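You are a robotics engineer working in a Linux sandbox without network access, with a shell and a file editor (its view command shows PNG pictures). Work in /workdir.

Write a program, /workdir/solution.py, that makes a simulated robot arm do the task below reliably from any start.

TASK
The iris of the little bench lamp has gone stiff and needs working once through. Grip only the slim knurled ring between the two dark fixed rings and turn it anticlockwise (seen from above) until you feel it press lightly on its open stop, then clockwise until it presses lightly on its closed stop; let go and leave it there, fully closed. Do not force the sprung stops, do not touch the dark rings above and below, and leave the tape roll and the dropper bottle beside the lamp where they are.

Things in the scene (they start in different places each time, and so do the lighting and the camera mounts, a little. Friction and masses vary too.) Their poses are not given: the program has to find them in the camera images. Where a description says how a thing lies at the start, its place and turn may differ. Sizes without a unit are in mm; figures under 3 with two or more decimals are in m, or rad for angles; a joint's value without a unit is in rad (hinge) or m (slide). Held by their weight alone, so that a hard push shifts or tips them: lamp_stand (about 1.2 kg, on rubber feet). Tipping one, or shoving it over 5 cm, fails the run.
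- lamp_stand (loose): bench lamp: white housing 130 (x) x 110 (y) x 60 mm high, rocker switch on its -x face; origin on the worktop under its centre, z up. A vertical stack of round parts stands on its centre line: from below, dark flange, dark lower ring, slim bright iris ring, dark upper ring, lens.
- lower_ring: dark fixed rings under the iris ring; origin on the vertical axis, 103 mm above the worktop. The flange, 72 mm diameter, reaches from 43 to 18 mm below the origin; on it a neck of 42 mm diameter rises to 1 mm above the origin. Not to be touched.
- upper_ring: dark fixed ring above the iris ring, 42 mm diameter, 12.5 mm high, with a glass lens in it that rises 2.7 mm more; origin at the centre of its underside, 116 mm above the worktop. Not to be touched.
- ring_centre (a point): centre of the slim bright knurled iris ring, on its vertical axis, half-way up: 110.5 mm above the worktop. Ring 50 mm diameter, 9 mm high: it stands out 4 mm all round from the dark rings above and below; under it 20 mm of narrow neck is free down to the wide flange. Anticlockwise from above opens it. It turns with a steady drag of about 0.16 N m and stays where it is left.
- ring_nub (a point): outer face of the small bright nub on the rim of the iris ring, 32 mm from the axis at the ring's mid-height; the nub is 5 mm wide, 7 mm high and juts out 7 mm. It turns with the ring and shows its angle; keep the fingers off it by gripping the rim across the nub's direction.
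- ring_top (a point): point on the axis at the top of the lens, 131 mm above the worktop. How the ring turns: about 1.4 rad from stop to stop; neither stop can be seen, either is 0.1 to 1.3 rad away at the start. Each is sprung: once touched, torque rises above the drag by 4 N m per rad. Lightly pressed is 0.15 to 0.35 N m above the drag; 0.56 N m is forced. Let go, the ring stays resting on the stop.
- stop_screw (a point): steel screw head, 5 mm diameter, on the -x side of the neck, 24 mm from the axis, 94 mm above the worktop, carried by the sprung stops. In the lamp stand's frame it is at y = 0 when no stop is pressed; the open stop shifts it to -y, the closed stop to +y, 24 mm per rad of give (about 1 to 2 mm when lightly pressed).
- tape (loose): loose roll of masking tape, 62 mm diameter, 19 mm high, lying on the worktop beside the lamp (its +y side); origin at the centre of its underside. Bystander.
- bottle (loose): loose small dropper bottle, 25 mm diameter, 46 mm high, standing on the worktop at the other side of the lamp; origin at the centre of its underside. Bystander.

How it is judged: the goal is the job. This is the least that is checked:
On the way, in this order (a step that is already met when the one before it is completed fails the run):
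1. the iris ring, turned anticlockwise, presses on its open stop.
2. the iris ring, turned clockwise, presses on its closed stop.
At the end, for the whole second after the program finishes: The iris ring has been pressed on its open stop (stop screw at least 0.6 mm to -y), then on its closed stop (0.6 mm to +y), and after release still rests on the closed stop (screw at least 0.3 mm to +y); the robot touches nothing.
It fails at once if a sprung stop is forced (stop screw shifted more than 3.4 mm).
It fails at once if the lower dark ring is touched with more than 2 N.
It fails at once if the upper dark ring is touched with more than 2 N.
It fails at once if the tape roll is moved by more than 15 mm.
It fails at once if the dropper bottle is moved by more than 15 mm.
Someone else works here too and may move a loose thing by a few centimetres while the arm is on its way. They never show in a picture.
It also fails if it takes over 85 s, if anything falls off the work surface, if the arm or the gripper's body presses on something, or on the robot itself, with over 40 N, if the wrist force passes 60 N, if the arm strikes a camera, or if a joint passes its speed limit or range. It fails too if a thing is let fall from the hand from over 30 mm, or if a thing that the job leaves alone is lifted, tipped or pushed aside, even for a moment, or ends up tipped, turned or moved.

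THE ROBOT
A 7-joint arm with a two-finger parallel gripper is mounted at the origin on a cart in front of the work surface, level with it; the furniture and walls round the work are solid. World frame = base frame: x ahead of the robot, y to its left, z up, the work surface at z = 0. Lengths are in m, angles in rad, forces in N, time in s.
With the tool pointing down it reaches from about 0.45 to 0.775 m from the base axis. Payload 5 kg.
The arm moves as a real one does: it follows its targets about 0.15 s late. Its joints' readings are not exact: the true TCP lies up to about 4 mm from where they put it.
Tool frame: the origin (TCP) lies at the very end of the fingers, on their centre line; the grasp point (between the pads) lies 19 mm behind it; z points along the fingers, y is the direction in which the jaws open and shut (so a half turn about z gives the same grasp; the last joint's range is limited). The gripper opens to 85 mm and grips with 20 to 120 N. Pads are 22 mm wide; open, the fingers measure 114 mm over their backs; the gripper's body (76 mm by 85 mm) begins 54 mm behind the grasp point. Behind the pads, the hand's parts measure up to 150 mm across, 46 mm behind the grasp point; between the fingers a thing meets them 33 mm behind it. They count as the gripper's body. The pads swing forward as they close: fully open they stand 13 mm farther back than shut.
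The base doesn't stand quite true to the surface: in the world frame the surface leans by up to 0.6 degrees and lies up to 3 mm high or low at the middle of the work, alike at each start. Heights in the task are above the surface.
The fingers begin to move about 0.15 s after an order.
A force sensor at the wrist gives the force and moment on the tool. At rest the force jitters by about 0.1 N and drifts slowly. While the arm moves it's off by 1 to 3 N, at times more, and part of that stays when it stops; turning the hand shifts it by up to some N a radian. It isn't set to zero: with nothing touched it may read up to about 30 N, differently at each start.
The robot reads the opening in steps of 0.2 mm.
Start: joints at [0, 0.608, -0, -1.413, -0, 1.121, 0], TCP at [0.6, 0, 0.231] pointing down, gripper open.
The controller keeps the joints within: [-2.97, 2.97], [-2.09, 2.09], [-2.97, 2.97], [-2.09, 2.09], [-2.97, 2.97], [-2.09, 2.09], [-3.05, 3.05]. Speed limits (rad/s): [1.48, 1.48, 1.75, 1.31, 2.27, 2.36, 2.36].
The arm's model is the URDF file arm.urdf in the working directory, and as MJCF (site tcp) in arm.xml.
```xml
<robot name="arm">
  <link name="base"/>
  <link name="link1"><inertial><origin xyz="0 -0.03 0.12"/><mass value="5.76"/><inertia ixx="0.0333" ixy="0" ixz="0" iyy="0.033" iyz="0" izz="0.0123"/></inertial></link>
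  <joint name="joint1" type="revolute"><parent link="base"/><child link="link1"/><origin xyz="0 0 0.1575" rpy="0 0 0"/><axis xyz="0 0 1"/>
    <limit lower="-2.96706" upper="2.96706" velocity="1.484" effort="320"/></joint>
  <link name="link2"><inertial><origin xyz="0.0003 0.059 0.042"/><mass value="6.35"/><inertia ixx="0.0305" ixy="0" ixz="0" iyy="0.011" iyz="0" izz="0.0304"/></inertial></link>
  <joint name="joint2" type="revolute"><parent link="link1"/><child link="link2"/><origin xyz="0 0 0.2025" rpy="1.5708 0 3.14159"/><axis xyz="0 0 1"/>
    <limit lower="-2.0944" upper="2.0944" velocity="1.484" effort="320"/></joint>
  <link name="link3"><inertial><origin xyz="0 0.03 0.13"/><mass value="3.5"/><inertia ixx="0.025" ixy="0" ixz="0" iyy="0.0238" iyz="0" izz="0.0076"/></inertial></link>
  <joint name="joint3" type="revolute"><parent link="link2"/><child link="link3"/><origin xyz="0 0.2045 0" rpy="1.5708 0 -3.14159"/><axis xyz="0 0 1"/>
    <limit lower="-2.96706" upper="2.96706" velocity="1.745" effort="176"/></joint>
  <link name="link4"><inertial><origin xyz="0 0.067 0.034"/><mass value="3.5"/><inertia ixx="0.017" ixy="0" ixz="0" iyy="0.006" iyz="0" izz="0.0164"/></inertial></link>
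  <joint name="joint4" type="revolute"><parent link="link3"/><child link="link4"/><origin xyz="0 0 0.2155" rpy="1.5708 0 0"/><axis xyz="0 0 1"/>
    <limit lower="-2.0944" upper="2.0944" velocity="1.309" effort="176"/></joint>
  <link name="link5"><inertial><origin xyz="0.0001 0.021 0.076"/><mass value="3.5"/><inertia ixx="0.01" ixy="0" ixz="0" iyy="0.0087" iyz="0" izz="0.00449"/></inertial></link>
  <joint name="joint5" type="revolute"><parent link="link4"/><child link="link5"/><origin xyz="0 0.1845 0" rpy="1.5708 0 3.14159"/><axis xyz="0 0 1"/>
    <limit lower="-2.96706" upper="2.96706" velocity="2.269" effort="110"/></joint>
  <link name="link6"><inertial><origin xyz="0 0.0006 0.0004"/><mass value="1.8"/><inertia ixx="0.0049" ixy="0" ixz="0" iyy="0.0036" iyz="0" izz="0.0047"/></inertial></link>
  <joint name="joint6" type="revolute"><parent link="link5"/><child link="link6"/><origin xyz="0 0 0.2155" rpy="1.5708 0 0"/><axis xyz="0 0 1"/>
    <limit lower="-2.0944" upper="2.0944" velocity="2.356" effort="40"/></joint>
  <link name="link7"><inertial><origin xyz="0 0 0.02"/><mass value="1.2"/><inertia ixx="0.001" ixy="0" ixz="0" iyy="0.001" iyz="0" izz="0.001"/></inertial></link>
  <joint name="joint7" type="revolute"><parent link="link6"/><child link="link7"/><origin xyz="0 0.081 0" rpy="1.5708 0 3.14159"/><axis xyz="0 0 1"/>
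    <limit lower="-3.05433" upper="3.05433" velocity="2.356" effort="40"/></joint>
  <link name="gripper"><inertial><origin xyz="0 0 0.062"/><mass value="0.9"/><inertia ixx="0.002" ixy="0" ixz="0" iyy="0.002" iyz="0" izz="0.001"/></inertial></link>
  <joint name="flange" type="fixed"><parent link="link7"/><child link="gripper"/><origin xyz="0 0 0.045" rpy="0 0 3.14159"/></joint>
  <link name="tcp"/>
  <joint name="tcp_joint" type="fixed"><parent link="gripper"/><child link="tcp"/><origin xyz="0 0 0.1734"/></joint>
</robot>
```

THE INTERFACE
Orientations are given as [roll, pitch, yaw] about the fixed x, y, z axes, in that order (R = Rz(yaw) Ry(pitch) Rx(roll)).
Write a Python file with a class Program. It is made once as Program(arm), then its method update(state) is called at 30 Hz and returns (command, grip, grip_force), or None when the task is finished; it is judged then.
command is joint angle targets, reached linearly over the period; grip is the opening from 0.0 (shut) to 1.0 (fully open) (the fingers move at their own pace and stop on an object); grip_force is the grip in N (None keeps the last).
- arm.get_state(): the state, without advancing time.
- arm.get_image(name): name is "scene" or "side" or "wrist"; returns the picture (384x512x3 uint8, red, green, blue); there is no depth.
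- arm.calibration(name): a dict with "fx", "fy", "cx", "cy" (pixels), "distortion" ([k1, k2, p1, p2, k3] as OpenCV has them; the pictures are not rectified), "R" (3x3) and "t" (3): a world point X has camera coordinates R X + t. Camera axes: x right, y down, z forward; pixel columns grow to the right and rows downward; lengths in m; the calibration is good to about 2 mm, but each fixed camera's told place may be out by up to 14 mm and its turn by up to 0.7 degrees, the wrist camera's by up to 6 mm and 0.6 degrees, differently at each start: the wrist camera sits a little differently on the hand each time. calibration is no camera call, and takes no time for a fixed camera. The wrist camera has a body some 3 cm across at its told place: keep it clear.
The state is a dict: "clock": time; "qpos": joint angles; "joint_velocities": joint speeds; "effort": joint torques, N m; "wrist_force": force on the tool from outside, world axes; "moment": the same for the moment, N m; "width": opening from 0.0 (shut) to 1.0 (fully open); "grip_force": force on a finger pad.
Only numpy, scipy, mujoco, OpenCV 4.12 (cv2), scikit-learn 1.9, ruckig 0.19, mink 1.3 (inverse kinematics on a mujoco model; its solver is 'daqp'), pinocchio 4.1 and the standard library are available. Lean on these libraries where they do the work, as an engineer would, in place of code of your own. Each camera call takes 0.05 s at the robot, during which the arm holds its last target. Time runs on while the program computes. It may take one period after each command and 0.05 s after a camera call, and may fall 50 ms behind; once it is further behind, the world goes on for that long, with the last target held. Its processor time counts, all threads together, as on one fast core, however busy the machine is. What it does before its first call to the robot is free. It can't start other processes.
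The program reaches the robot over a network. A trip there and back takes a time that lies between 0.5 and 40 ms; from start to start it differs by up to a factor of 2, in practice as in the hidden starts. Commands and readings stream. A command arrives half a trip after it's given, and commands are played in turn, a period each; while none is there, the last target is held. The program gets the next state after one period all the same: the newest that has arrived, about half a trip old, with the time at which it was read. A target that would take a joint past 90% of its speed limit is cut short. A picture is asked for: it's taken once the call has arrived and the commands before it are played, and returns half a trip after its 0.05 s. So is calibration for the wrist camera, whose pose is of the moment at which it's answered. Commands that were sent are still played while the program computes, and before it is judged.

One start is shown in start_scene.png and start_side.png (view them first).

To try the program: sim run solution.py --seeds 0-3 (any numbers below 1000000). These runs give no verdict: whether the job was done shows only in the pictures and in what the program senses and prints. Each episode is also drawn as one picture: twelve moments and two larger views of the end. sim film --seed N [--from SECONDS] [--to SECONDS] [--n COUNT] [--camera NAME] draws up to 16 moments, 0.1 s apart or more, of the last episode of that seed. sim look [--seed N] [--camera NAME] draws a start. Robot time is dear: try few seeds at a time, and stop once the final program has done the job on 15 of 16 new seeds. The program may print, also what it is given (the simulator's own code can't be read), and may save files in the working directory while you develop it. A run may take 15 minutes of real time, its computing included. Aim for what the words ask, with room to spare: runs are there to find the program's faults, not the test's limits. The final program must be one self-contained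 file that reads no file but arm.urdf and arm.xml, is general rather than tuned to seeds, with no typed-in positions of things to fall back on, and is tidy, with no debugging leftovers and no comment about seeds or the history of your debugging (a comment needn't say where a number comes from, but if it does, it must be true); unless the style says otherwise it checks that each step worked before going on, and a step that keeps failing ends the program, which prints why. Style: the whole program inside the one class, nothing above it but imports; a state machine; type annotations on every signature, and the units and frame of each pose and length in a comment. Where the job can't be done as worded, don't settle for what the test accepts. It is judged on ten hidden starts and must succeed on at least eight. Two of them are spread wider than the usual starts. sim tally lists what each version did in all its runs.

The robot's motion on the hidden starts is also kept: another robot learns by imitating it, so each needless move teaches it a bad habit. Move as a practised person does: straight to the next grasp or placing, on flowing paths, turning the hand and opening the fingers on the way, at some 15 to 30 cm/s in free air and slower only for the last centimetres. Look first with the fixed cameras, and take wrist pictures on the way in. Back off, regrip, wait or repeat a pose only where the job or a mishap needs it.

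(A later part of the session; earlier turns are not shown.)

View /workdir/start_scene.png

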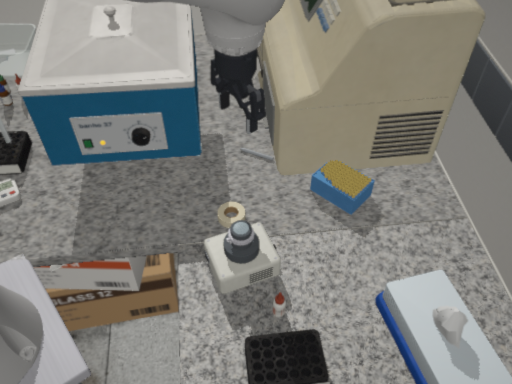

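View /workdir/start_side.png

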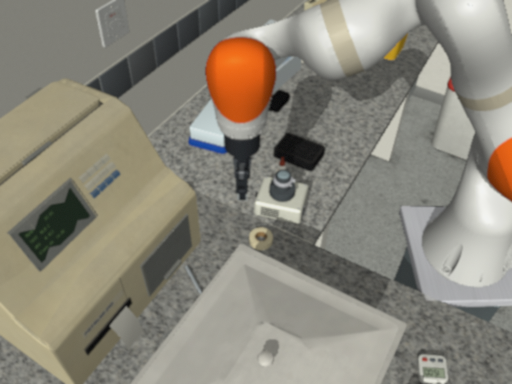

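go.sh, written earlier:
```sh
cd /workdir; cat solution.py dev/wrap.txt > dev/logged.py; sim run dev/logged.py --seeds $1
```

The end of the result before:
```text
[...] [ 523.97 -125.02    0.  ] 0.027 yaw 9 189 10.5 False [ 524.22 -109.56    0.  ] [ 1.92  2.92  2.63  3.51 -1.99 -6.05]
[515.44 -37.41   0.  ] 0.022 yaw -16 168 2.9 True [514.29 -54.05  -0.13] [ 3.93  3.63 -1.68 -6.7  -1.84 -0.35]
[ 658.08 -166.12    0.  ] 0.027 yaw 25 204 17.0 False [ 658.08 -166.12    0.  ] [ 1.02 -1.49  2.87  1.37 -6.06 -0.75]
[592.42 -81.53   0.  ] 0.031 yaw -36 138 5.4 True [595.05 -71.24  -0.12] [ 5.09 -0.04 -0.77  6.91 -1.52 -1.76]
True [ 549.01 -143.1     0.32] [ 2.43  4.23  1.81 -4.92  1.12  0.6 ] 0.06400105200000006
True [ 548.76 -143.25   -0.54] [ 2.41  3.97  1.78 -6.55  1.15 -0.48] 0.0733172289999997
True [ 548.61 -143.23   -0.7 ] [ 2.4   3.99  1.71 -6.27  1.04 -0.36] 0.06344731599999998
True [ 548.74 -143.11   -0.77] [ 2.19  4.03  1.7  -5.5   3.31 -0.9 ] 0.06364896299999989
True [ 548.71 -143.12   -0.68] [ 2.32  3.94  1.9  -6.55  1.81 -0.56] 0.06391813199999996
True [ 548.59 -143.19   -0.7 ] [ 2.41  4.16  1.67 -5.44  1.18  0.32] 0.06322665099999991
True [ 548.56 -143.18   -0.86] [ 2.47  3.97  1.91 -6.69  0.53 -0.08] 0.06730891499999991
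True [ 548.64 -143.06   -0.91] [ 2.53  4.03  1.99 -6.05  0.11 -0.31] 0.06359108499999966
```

```bash
cd /workdir; cat > dev/tr.py <<'E'
import sys,glob,pickle,numpy as np,os
np.set_printoptions(precision=3,suppress=True,linewidth=220,floatmode='fixed',sign=' ')
f='dev/run_%s.pkl'%sys.argv[2] if len(sys.argv)>2 else max(glob.glob('dev/run_*'),key=os.path.getmtime)
L=pickle.load(open(f,'rb'))[0]
for l in L[::int(sys.argv[1])]:
    print('%.2f %-8s'%(l['clock'],l['state']),np.array([l['pose'][2],l['pose'][3],l['cmd'][3]]),'w%.1f g%.0f'%(l['width']*85,l['grip_force']),'F %5.1f %5.1f %5.1f'%tuple(l['wrist_force']-l['f0']),np.r_[l['moment']-[0,0,l['m0']],l['effort'][6],l['drag']])
E
bash dev/go.sh 1; python dev/tr.py 2
```

```text
seed 1: ran (12.75 s, 0.05 s of it while the program computed)
  peaks (forces smoothed over 0.04 s; joint_speed as a share of its limit): {'wrist_N': 9.17, 'joint_speed': 0.63}
  printed:
    id 215261833
    survey t0.00 [ 550.83 -141.83    0.  ] [0.92 0.74] nub 216 13.2 yaw 35 cpu 0.054
    look True t1.12 [ 549.05 -142.67   -0.26] [1.   0.81 1.  ] nub 216 13.2 yaw 35 cpu 0.093
    look True t2.22 [ 548.46 -143.28   -1.17] [1.   0.82 1.  ] nub 216 13.2 yaw 35 cpu 0.041
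    Open stop pressed with 0.20 N m above the drag.
    Closed stop pressed with 0.22 N m above the drag, 1.50 rad further.
    The iris is worked through and closed.
seed 1 drawn, picture: /workdir/pics/film_15_1.png
1 run
0.00 approach [ 0.231  0.000  0.000] w85.0 g0 F   0.0   0.0   0.0 [-0.032  0.071 -0.191  0.020  0.160]
0.23 approach [ 0.231 -0.000  0.005] w85.0 g0 F  -0.0  -0.1  -0.1 [-0.029  0.085 -0.200 -0.002  0.160]
0.29 approach [ 0.231  0.000  0.023] w85.0 g0 F   0.1   0.1   0.1 [-0.022  0.068 -0.177 -0.233  0.160]
0.36 approach [ 0.231  0.003  0.058] w85.0 g0 F   0.3   0.8   0.4 [ 0.004  0.073 -0.200 -0.814  0.160]
0.42 approach [ 0.230  0.013  0.111] w85.0 g0 F   0.3   1.4   0.9 [ 0.035  0.064 -0.203 -1.369  0.160]
0.49 approach [ 0.227  0.035  0.177] w85.0 g0 F   0.4   2.1   1.6 [ 0.041  0.057 -0.197 -1.705  0.160]
0.56 approach [ 0.223  0.071  0.249] w85.0 g0 F   1.3   2.5   1.7 [ 0.049  0.053 -0.174 -1.679  0.160]
0.62 approach [ 0.216  0.121  0.321] w85.0 g0 F   0.1   2.2   0.4 [ 0.021  0.060 -0.203 -1.196  0.160]
0.69 approach [ 0.209  0.182  0.393] w85.0 g0 F   0.5   1.2  -0.7 [-0.025  0.081 -0.227 -0.638  0.160]
0.76 approach [ 0.200  0.249  0.464] w85.0 g0 F   0.4   1.1  -1.2 [-0.037  0.080 -0.216 -0.260  0.160]
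0.82 approach [ 0.192  0.319  0.525] w85.0 g0 F  -0.2   0.2  -0.3 [-0.078  0.085 -0.209 -0.017  0.160]
0.89 approach [ 0.183  0.389  0.571] w85.0 g0 F  -0.1  -0.4  -0.1 [-0.092  0.091 -0.204  0.523  0.160]
0.96 approach [ 0.175  0.455  0.599] w85.0 g0 F   0.8  -0.9  -1.2 [-0.131  0.105 -0.203  1.177  0.160]
1.02 approach [ 0.167  0.511  0.611] w85.0 g0 F  -0.7  -1.4  -0.8 [-0.169  0.105 -0.200  1.681  0.160]
1.09 approach [ 0.162  0.554  0.613] w85.0 g0 F  -1.2  -0.9  -0.8 [-0.186  0.115 -0.205  1.844  0.160]
1.28 descend  [ 0.156  0.606  0.613] w85.0 g0 F   1.1   1.4   0.6 [-0.117  0.099 -0.209  0.507  0.160]
1.35 descend  [ 0.155  0.610  0.613] w85.0 g0 F   1.2   1.4   0.9 [-0.115  0.087 -0.226  0.226  0.160]
1.42 descend  [ 0.155  0.612  0.613] w85.0 g0 F   1.5   1.7   1.2 [-0.096  0.060 -0.214  0.068  0.160]
1.48 descend  [ 0.154  0.613  0.613] w85.0 g0 F   1.4   1.7   2.0 [-0.105  0.075 -0.214  0.058  0.160]
1.55 descend  [ 0.151  0.613  0.613] w85.0 g0 F   1.1   1.8   2.0 [-0.094  0.079 -0.213  0.070  0.160]
1.62 descend  [ 0.145  0.613  0.613] w85.0 g0 F   0.7   2.4   1.0 [-0.110  0.074 -0.205  0.026  0.160]
1.68 descend  [ 0.139  0.613  0.613] w85.0 g0 F   0.9   1.7   1.1 [-0.100  0.079 -0.226  0.013  0.160]
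1.75 descend  [ 0.131  0.613  0.613] w85.0 g0 F   0.9   1.8   0.8 [-0.108  0.077 -0.212 -0.009  0.160]
1.82 descend  [ 0.123  0.613  0.613] w85.0 g0 F   1.3   2.2   1.2 [-0.099  0.076 -0.210  0.025  0.160]
1.88 descend  [ 0.116  0.613  0.613] w85.0 g0 F   0.9   2.1   1.3 [-0.096  0.086 -0.221  0.006  0.160]
1.95 descend  [ 0.108  0.613  0.613] w85.0 g0 F   1.8   2.0   0.1 [-0.093  0.087 -0.200 -0.004  0.160]
2.02 descend  [ 0.102  0.613  0.613] w85.0 g0 F   1.0   1.7  -0.4 [-0.094  0.088 -0.212  0.019  0.160]
2.08 descend  [ 0.099  0.613  0.613] w85.0 g0 F   1.5   1.9  -0.1 [-0.105  0.095 -0.204 -0.007  0.160]
2.15 descend  [ 0.097  0.613  0.613] w85.0 g0 F   1.2   1.9   0.2 [-0.102  0.082 -0.216  0.013  0.160]
2.22 grip     [ 0.096  0.613  0.613] w85.0 g0 F   0.1  -0.2   0.1 [-0.096  0.079  0.007  0.011  0.160]
2.36 grip     [ 0.096  0.613  0.613] w85.0 g0 F  -0.0  -0.1   0.7 [-0.095  0.082  0.013  0.002  0.160]
2.42 grip     [ 0.096  0.613  0.613] w85.0 g0 F   0.1  -0.0   0.5 [-0.119  0.081 -0.003 -0.060  0.160]
2.49 grip     [ 0.095  0.613  0.613] w82.7 g0 F   0.1   0.1   0.4 [-0.097  0.065  0.019 -0.021  0.160]
2.56 grip     [ 0.095  0.613  0.613] w74.1 g0 F  -0.1   0.1   0.3 [-0.088  0.097  0.004  0.049  0.160]
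2.62 grip     [ 0.095  0.613  0.613] w64.8 g0 F  -0.1   0.0   0.5 [-0.100  0.082  0.017  0.031  0.160]
2.69 grip     [ 0.095  0.613  0.613] w55.1 g0 F  -0.1  -0.0   0.4 [-0.092  0.074 -0.001 -0.012  0.160]
2.76 grip     [ 0.095  0.613  0.613] w47.9 g44 F   0.3  -1.8  12.1 [-0.382  0.047 -0.004  0.007  0.160]
2.83 grip     [ 0.095  0.613  0.613] w47.9 g45 F  -0.4  -0.8   9.2 [-0.244  0.178  0.009  0.019  0.160]
2.89 turn     [ 0.095  0.613  0.614] w47.9 g45 F  -0.5  -0.9   9.3 [-0.260  0.172 -0.013 -0.022  0.160]
2.96 turn     [ 0.095  0.613  0.622] w47.9 g45 F  -0.5  -0.8   9.3 [-0.254  0.186 -0.008 -0.001  0.160]
3.02 turn     [ 0.095  0.614  0.635] w47.9 g45 F  -0.4  -0.9   9.4 [-0.257  0.182 -0.055 -0.341  0.160]
3.09 turn     [ 0.095  0.617  0.648] w47.9 g45 F  -0.5  -0.6   9.2 [-0.240  0.150 -0.167 -0.564  0.160]
3.16 turn     [ 0.095  0.625  0.662] w47.9 g45 F  -0.2  -0.8   9.3 [-0.246  0.156 -0.170 -0.350  0.160]
3.23 turn     [ 0.095  0.636  0.675] w47.9 g45 F  -0.1  -0.7   9.2 [-0.237  0.145 -0.159 -0.265  0.160]
3.29 turn     [ 0.095  0.648  0.688] w47.9 g45 F  -0.1  -0.5   9.1 [-0.259  0.163 -0.144 -0.189  0.160]
3.36 turn     [ 0.095  0.661  0.702] w47.9 g45 F  -0.8  -0.7   9.3 [-0.233  0.161 -0.164 -0.171  0.160]
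3.42 turn     [ 0.095  0.674  0.715] w47.9 g45 F  -0.1  -0.6   9.5 [-0.259  0.165 -0.165 -0.131  0.160]
3.49 turn     [ 0.095  0.688  0.728] w47.9 g45 F  -0.3  -0.8   9.2 [-0.264  0.142 -0.152 -0.139  0.160]
3.56 turn     [ 0.095  0.701  0.742] w47.9 g45 F  -0.4  -0.7   9.2 [-0.240  0.166 -0.157 -0.171  0.160]
3.62 turn     [ 0.095  0.714  0.755] w47.9 g45 F  -0.2  -0.8   9.0 [-0.267  0.158 -0.152 -0.155  0.162]
3.69 turn     [ 0.095  0.727  0.768] w47.9 g45 F  -0.5  -0.8   9.2 [-0.257  0.166 -0.164 -0.156  0.160]
3.76 turn     [ 0.095  0.741  0.782] w47.9 g45 F  -0.2  -0.6   9.1 [-0.251  0.183 -0.150 -0.151  0.158]
3.83 turn     [ 0.095  0.754  0.795] w47.9 g45 F  -0.3  -0.6   9.1 [-0.260  0.185 -0.159 -0.181  0.158]
3.89 turn     [ 0.095  0.767  0.808] w47.9 g45 F  -0.5  -0.7   9.4 [-0.242  0.166 -0.150 -0.142  0.158]
3.96 turn     [ 0.095  0.781  0.822] w47.9 g45 F  -0.6  -0.6   9.1 [-0.256  0.165 -0.146 -0.146  0.156]
4.03 turn     [ 0.095  0.794  0.835] w47.9 g45 F  -0.8  -0.6   9.3 [-0.249  0.170 -0.148 -0.161  0.156]
4.09 turn     [ 0.095  0.807  0.848] w47.9 g45 F  -0.4  -0.5   9.2 [-0.264  0.169 -0.145 -0.176  0.156]
4.16 turn     [ 0.095  0.821  0.862] w47.9 g45 F  -0.3  -0.6   9.5 [-0.250  0.174 -0.151 -0.147  0.154]
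4.22 turn     [ 0.095  0.834  0.875] w47.9 g45 F  -0.3  -0.8   9.2 [-0.262  0.182 -0.149 -0.135  0.151]
4.29 turn     [ 0.095  0.848  0.888] w47.9 g45 F  -0.4  -0.5   9.5 [-0.243  0.192 -0.153 -0.170  0.150]
4.36 turn     [ 0.095  0.861  0.902] w47.9 g45 F  -0.2  -0.6   9.7 [-0.256  0.172 -0.157 -0.118  0.151]
4.42 turn     [ 0.095  0.874  0.915] w47.9 g45 F  -0.5  -0.9   9.6 [-0.271  0.180 -0.143 -0.138  0.151]
4.49 turn     [ 0.095  0.887  0.928] w47.9 g45 F  -0.5  -0.4   9.5 [-0.255  0.186 -0.139 -0.167  0.150]
4.56 turn     [ 0.095  0.901  0.942] w47.9 g45 F  -0.3  -0.6   9.6 [-0.248  0.181 -0.151 -0.123  0.150]
4.62 turn     [ 0.095  0.914  0.955] w47.9 g45 F  -0.1  -0.7   9.6 [-0.244  0.192 -0.151 -0.143  0.150]
4.69 turn     [ 0.095  0.927  0.968] w47.9 g45 F  -0.3  -0.9   9.2 [-0.250  0.182 -0.138 -0.170  0.150]
4.76 turn     [ 0.095  0.941  0.982] w47.9 g45 F  -0.3  -0.7   9.5 [-0.236  0.175 -0.140 -0.137  0.150]
4.83 turn     [ 0.095  0.954  0.995] w47.9 g45 F  -0.3  -0.4   9.4 [-0.260  0.188 -0.135 -0.160  0.149]
4.89 turn     [ 0.095  0.967  1.008] w47.9 g45 F  -0.3  -0.5   9.5 [-0.255  0.183 -0.135 -0.152  0.145]
4.96 turn     [ 0.095  0.981  1.022] w47.9 g45 F  -0.8  -0.8   9.4 [-0.253  0.188 -0.146 -0.174  0.142]
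5.03 turn     [ 0.095  0.994  1.035] w47.9 g45 F  -0.5  -0.7   9.6 [-0.253  0.190 -0.152 -0.118  0.140]
5.09 turn     [ 0.095  1.007  1.048] w47.9 g45 F  -0.6  -0.5   9.7 [-0.268  0.189 -0.142 -0.130  0.138]
5.16 turn     [ 0.095  1.021  1.062] w47.9 g45 F  -0.5  -0.7   9.6 [-0.258  0.180 -0.133 -0.132  0.139]
5.22 turn     [ 0.095  1.034  1.075] w47.9 g45 F  -0.4  -0.2   9.6 [-0.237  0.187 -0.127 -0.154  0.137]
5.29 turn     [ 0.095  1.047  1.088] w47.9 g45 F  -0.7  -0.6   9.5 [-0.258  0.191 -0.120 -0.147  0.137]
5.36 turn     [ 0.095  1.061  1.102] w47.9 g45 F  -0.5  -0.7   9.5 [-0.253  0.188 -0.155 -0.153  0.137]
5.42 turn     [ 0.095  1.074  1.115] w47.9 g45 F  -0.5  -0.6   9.3 [-0.252  0.184 -0.155 -0.227  0.135]
5.49 turn     [ 0.095  1.088  1.128] w47.9 g45 F  -0.4  -0.4   9.5 [-0.257  0.201 -0.192 -0.223  0.133]
5.56 press    [ 0.095  1.101  1.141] w47.9 g45 F  -0.1  -0.5   9.7 [-0.239  0.207 -0.221 -0.253  0.136]
5.62 press    [ 0.095  1.114  1.146] w47.9 g45 F  -0.8  -0.2   9.6 [-0.244  0.226 -0.238 -0.256  0.136]
5.69 press    [ 0.095  1.127  1.142] w47.9 g45 F  -0.7  -0.5   9.5 [-0.237  0.212 -0.276 -0.017  0.136]
5.76 press    [ 0.095  1.136  1.142] w47.9 g45 F  -0.8  -0.3   9.6 [-0.242  0.191 -0.293  0.207  0.136]
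5.83 press    [ 0.095  1.140  1.145] w47.9 g45 F  -0.6  -0.5   9.8 [-0.232  0.218 -0.298 -0.158  0.136]
5.89 press    [ 0.095  1.141  1.156] w47.9 g45 F  -0.7  -0.4   9.5 [-0.228  0.227 -0.298 -0.393  0.136]
5.96 press    [ 0.095  1.143  1.163] w47.9 g45 F  -0.8  -0.4   9.6 [-0.238  0.229 -0.301 -0.711  0.136]
6.03 press    [ 0.095  1.149  1.163] w47.9 g45 F  -0.7  -0.4   9.6 [-0.230  0.240 -0.332 -0.426  0.136]
6.09 press    [ 0.095  1.155  1.163] w47.9 g45 F  -0.6  -0.3   9.7 [-0.250  0.225 -0.338 -0.125  0.136]
6.16 turn     [ 0.095  1.159  1.163] w47.9 g45 F  -0.5  -0.3   9.6 [-0.238  0.221 -0.338 -0.247  0.160]
6.22 turn     [ 0.095  1.161  1.160] w47.9 g45 F  -0.7  -0.2   9.7 [-0.242  0.220 -0.334 -0.313  0.160]
6.29 turn     [ 0.095  1.162  1.142] w47.9 g45 F  -0.7  -0.3   9.6 [-0.237  0.241 -0.345 -0.265  0.160]
6.36 turn     [ 0.095  1.160  1.107] w47.9 g45 F  -0.8  -0.3   9.6 [-0.249  0.230 -0.226  0.350  0.160]
6.42 turn     [ 0.095  1.152  1.061] w47.9 g45 F  -0.5  -0.3   9.8 [-0.290  0.239 -0.008  1.001  0.160]
6.49 turn     [ 0.095  1.131  1.015] w47.9 g45 F  -0.6  -0.8   9.3 [-0.277  0.227  0.053  1.015  0.160]
6.56 turn     [ 0.095  1.098  0.968] w47.9 g45 F  -0.6  -0.3   9.8 [-0.286  0.220  0.133  0.648  0.160]
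6.62 turn     [ 0.095  1.059  0.922] w47.9 g45 F  -0.3  -0.6   9.4 [-0.308  0.195  0.181  0.436  0.160]
6.69 turn     [ 0.095  1.015  0.875] w47.9 g45 F  -1.0  -1.2  10.0 [-0.290  0.201  0.199  0.288  0.141]
6.76 turn     [ 0.095  0.970  0.828] w47.9 g45 F  -0.5  -0.9   9.8 [-0.290  0.192  0.186  0.192  0.181]
6.83 turn     [ 0.095  0.924  0.782] w47.9 g45 F  -0.7  -0.7   9.0 [-0.284  0.202  0.204  0.113  0.192]
6.89 turn     [ 0.095  0.878  0.735] w47.9 g45 F  -0.5  -1.2   9.3 [-0.298  0.222  0.184  0.118  0.189]
6.96 turn     [ 0.095  0.831  0.688] w47.9 g45 F  -1.2  -0.4   9.6 [-0.298  0.197  0.179  0.117  0.195]
7.03 turn     [ 0.095  0.785  0.642] w47.9 g45 F  -0.7  -1.0   9.6 [-0.291  0.196  0.170  0.131  0.182]
7.09 turn     [ 0.095  0.738  0.595] w47.9 g45 F  -0.6  -0.8   9.4 [-0.296  0.199  0.181  0.149  0.173]
7.16 turn     [ 0.095  0.691  0.548] w47.9 g45 F  -0.8  -0.2   9.4 [-0.287  0.200  0.175  0.145  0.177]
7.22 turn     [ 0.095  0.644  0.502] w47.9 g45 F  -0.7  -1.4   8.9 [-0.295  0.196  0.168  0.148  0.178]
7.29 turn     [ 0.095  0.598  0.455] w47.9 g45 F  -0.5  -1.7   9.3 [-0.280  0.200  0.177  0.138  0.170]
7.36 turn     [ 0.095  0.551  0.408] w47.9 g45 F  -1.2  -1.2   9.8 [-0.274  0.190  0.175  0.103  0.173]
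7.42 turn     [ 0.095  0.504  0.362] w47.9 g45 F  -0.7  -1.1   9.4 [-0.283  0.210  0.167  0.130  0.175]
7.49 turn     [ 0.095  0.458  0.315] w47.9 g45 F  -0.4  -1.3   9.8 [-0.296  0.180  0.161  0.131  0.168]
7.56 turn     [ 0.095  0.411  0.268] w47.9 g45 F  -0.8  -1.4   9.2 [-0.277  0.202  0.172  0.104  0.164]
7.62 turn     [ 0.095  0.365  0.222] w47.9 g45 F  -1.0  -1.2   9.2 [-0.276  0.182  0.155  0.125  0.167]
7.69 turn     [ 0.095  0.318  0.175] w47.9 g45 F  -0.7  -1.7   9.5 [-0.268  0.203  0.168  0.081  0.161]
7.76 turn     [ 0.095  0.271  0.128] w47.9 g45 F  -0.5  -2.0  10.1 [-0.272  0.177  0.163  0.102  0.161]
7.83 turn     [ 0.095  0.224  0.082] w47.9 g45 F  -1.0  -0.7  10.1 [-0.280  0.201  0.157  0.131  0.166]
7.89 turn     [ 0.095  0.178  0.035] w47.9 g45 F  -0.6  -1.2   9.2 [-0.270  0.181  0.170  0.157  0.162]
7.96 turn     [ 0.095  0.131 -0.012] w47.9 g45 F  -0.2  -1.0   9.6 [-0.269  0.181  0.171  0.093  0.164]
8.03 turn     [ 0.095  0.084 -0.058] w47.9 g45 F  -0.8  -0.6   9.5 [-0.266  0.181  0.182  0.122  0.170]
8.09 turn     [ 0.095  0.038 -0.105] w47.9 g45 F  -0.8  -1.2   9.4 [-0.274  0.173  0.174  0.091  0.175]
8.16 turn     [ 0.095 -0.009 -0.142] w47.9 g45 F  -0.2  -1.4   9.3 [-0.271  0.196  0.175  0.108  0.178]
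8.22 turn     [ 0.095 -0.055 -0.162] w47.9 g45 F  -0.9  -1.2   9.2 [-0.268  0.197  0.171 -0.202  0.174]
8.29 turn     [ 0.095 -0.097 -0.168] w47.9 g45 F  -1.2  -1.2   9.8 [-0.257  0.197  0.181 -0.709  0.173]
8.36 turn     [ 0.095 -0.129 -0.177] w47.9 g45 F  -0.9  -1.5   9.3 [-0.258  0.199  0.190 -0.887  0.175]
8.43 turn     [ 0.095 -0.149 -0.190] w47.9 g45 F  -0.7  -1.4   9.4 [-0.255  0.192  0.191 -0.394  0.178]
8.49 turn     [ 0.095 -0.163 -0.203] w47.9 g45 F  -0.6  -1.2   9.2 [-0.256  0.194  0.197  0.097  0.178]
8.56 turn     [ 0.095 -0.176 -0.217] w47.9 g45 F  -0.9  -1.3   9.3 [-0.259  0.193  0.199  0.159  0.185]
8.62 turn     [ 0.095 -0.189 -0.230] w47.9 g45 F  -0.6  -1.2   9.4 [-0.248  0.188  0.193  0.135  0.190]
8.69 turn     [ 0.095 -0.203 -0.243] w47.9 g45 F  -0.9  -1.5   9.2 [-0.245  0.189  0.217  0.182  0.194]
8.76 turn     [ 0.095 -0.216 -0.257] w47.9 g45 F  -0.6  -1.4   9.4 [-0.252  0.191  0.199  0.170  0.197]
8.82 turn     [ 0.095 -0.229 -0.270] w47.9 g45 F  -0.7  -1.6   9.4 [-0.257  0.199  0.201  0.191  0.195]
8.89 turn     [ 0.095 -0.242 -0.283] w47.9 g45 F  -0.9  -1.7   9.3 [-0.253  0.183  0.211  0.129  0.197]
8.96 turn     [ 0.095 -0.256 -0.297] w47.9 g45 F  -1.0  -1.4   9.4 [-0.256  0.186  0.213  0.145  0.197]
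9.03 turn     [ 0.095 -0.269 -0.310] w47.9 g45 F  -0.8  -1.6   9.2 [-0.256  0.187  0.213  0.102  0.199]
9.09 turn     [ 0.095 -0.282 -0.323] w47.9 g45 F  -0.9  -1.5   9.2 [-0.264  0.175  0.204  0.160  0.200]
9.16 turn     [ 0.095 -0.296 -0.337] w47.9 g45 F  -0.8  -1.5   9.6 [-0.259  0.193  0.227  0.148  0.205]
9.22 turn     [ 0.095 -0.309 -0.350] w47.9 g45 F  -0.5  -1.4   9.6 [-0.240  0.198  0.218  0.176  0.210]
9.29 turn     [ 0.095 -0.322 -0.363] w47.9 g45 F  -0.8  -1.0   9.4 [-0.248  0.193  0.224  0.125  0.211]
9.36 turn     [ 0.095 -0.336 -0.377] w47.9 g45 F  -1.0  -1.6   9.5 [-0.246  0.198  0.203  0.157  0.212]
9.43 turn     [ 0.095 -0.349 -0.390] w47.9 g45 F  -1.0  -1.3   9.4 [-0.230  0.195  0.226  0.173  0.213]
9.49 turn     [ 0.095 -0.362 -0.403] w47.9 g45 F  -1.0  -1.4   9.2 [-0.259  0.214  0.251  0.156  0.214]
9.56 turn     [ 0.095 -0.376 -0.417] w47.9 g45 F  -0.8  -1.4   9.7 [-0.262  0.208  0.260  0.215  0.216]
9.62 press    [ 0.095 -0.389 -0.430] w47.9 g45 F  -1.1  -1.8   9.8 [-0.277  0.231  0.310  0.219  0.219]
9.69 press    [ 0.095 -0.402 -0.434] w47.9 g45 F  -0.8  -1.7   9.7 [-0.304  0.246  0.332  0.268  0.219]
9.76 press    [ 0.095 -0.415 -0.430] w47.9 g45 F  -1.1  -1.8   9.8 [-0.321  0.236  0.359 -0.039  0.219]
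9.82 press    [ 0.095 -0.424 -0.429] w47.9 g45 F  -1.2  -1.8   9.7 [-0.319  0.238  0.372 -0.239  0.219]
9.89 press    [ 0.095 -0.428 -0.432] w47.9 g45 F  -1.2  -2.0   9.6 [-0.319  0.246  0.392  0.127  0.219]
9.96 press    [ 0.095 -0.428 -0.443] w47.9 g45 F  -1.4  -1.9   9.6 [-0.318  0.248  0.386  0.385  0.219]
10.03 press    [ 0.095 -0.430 -0.449] w47.9 g45 F  -1.3  -1.9   9.5 [-0.340  0.258  0.392  0.673  0.219]
10.09 press    [ 0.095 -0.436 -0.449] w47.9 g45 F  -1.1  -1.9   9.6 [-0.327  0.258  0.418  0.411  0.219]
10.16 press    [ 0.095 -0.442 -0.449] w47.9 g45 F  -1.3  -2.1   9.7 [-0.350  0.251  0.445  0.104  0.219]
10.22 release  [ 0.095 -0.446 -0.449] w47.9 g45 F  -1.2  -2.1   9.7 [-0.353  0.276  0.428  0.194  0.219]
10.29 release  [ 0.095 -0.448 -0.449] w47.9 g45 F  -1.0  -2.1   9.6 [-0.349  0.265  0.457  0.298  0.219]
10.36 release  [ 0.095 -0.448 -0.449] w47.9 g45 F  -1.3  -2.0   9.6 [-0.342  0.265  0.435  0.359  0.219]
10.43 release  [ 0.095 -0.449 -0.449] w47.9 g45 F  -1.2  -2.0   9.7 [-0.360  0.263  0.448  0.320  0.219]
10.49 release  [ 0.095 -0.449 -0.449] w55.1 g0 F  -0.4  -0.4   0.3 [-0.011  0.076  0.080 -0.060  0.219]
10.56 retreat  [ 0.095 -0.449 -0.449] w64.6 g0 F  -0.3  -0.5   0.5 [-0.010  0.063  0.082  0.001  0.219]
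10.62 retreat  [ 0.095 -0.449 -0.449] w73.9 g0 F  -0.3  -0.4   0.6 [-0.012  0.068  0.079 -0.010  0.219]
10.69 retreat  [ 0.095 -0.449 -0.449] w82.5 g0 F  -0.3  -0.5   0.4 [ 0.008  0.051  0.075  0.021  0.219]
10.76 retreat  [ 0.095 -0.449 -0.449] w85.0 g0 F  -0.5  -0.3  -0.3 [ 0.012  0.053  0.081 -0.005  0.219]
10.82 retreat  [ 0.098 -0.449 -0.449] w85.0 g0 F  -0.7   0.0  -0.6 [ 0.015  0.056  0.079  0.016  0.219]
10.89 retreat  [ 0.102 -0.449 -0.449] w85.0 g0 F  -0.5  -0.3  -1.2 [-0.013  0.064  0.076  0.019  0.219]
10.96 retreat  [ 0.111 -0.449 -0.449] w85.0 g0 F  -0.4  -0.2   0.3 [ 0.002  0.065  0.081 -0.010  0.219]
11.03 retreat  [ 0.121 -0.449 -0.449] w85.0 g0 F  -1.2  -0.9   0.1 [ 0.006  0.057  0.083 -0.016  0.219]
11.09 retreat  [ 0.133 -0.449 -0.449] w85.0 g0 F  -1.0  -1.2   0.8 [ 0.008  0.057  0.070  0.014  0.219]
11.16 retreat  [ 0.145 -0.449 -0.449] w85.0 g0 F  -0.3  -0.7   0.6 [-0.001  0.064  0.064  0.001  0.219]
11.22 retreat  [ 0.156 -0.449 -0.449] w85.0 g0 F  -0.4   0.1   1.9 [-0.018  0.070  0.074  0.019  0.219]
11.29 retreat  [ 0.164 -0.449 -0.449] w85.0 g0 F  -0.5  -0.1   2.1 [-0.006  0.065  0.063  0.006  0.219]
11.36 retreat  [ 0.169 -0.449 -0.449] w85.0 g0 F  -0.1  -0.2   1.7 [ 0.010  0.056  0.076 -0.013  0.219]
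11.43 retreat  [ 0.172 -0.449 -0.449] w85.0 g0 F  -0.3  -0.4   0.9 [-0.007  0.066  0.086  0.009  0.219]
```

View /workdir/pics/film_15_1.png

```bash
cd /workdir; sim film --seed 1 --from 2.3 --to 10.8 --n 9 --camera wrist
```

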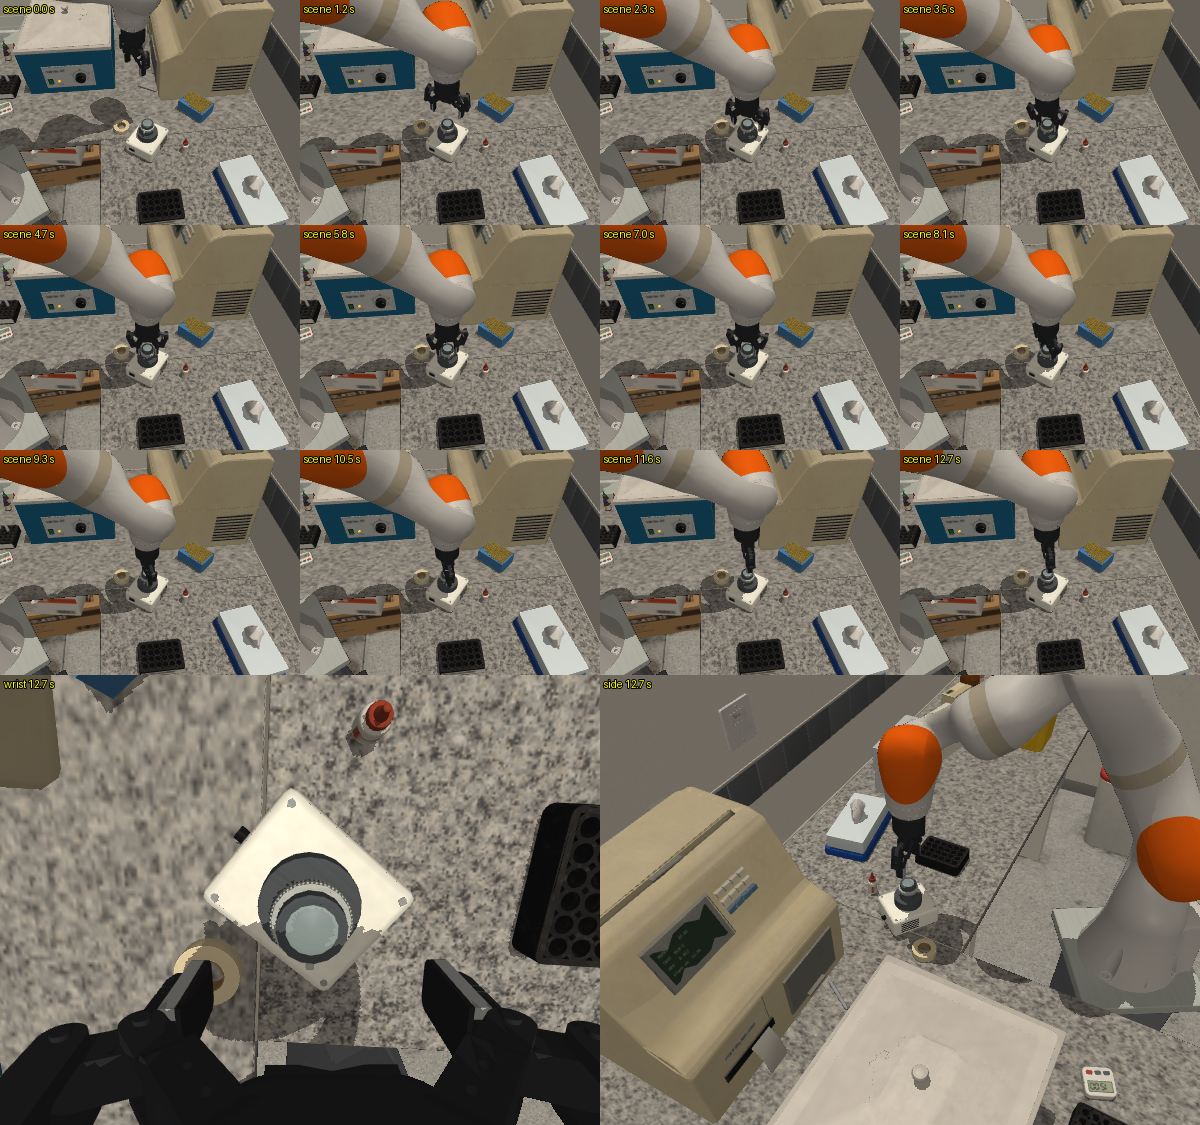

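```text
picture: /workdir/pics/part_0_1.png
```

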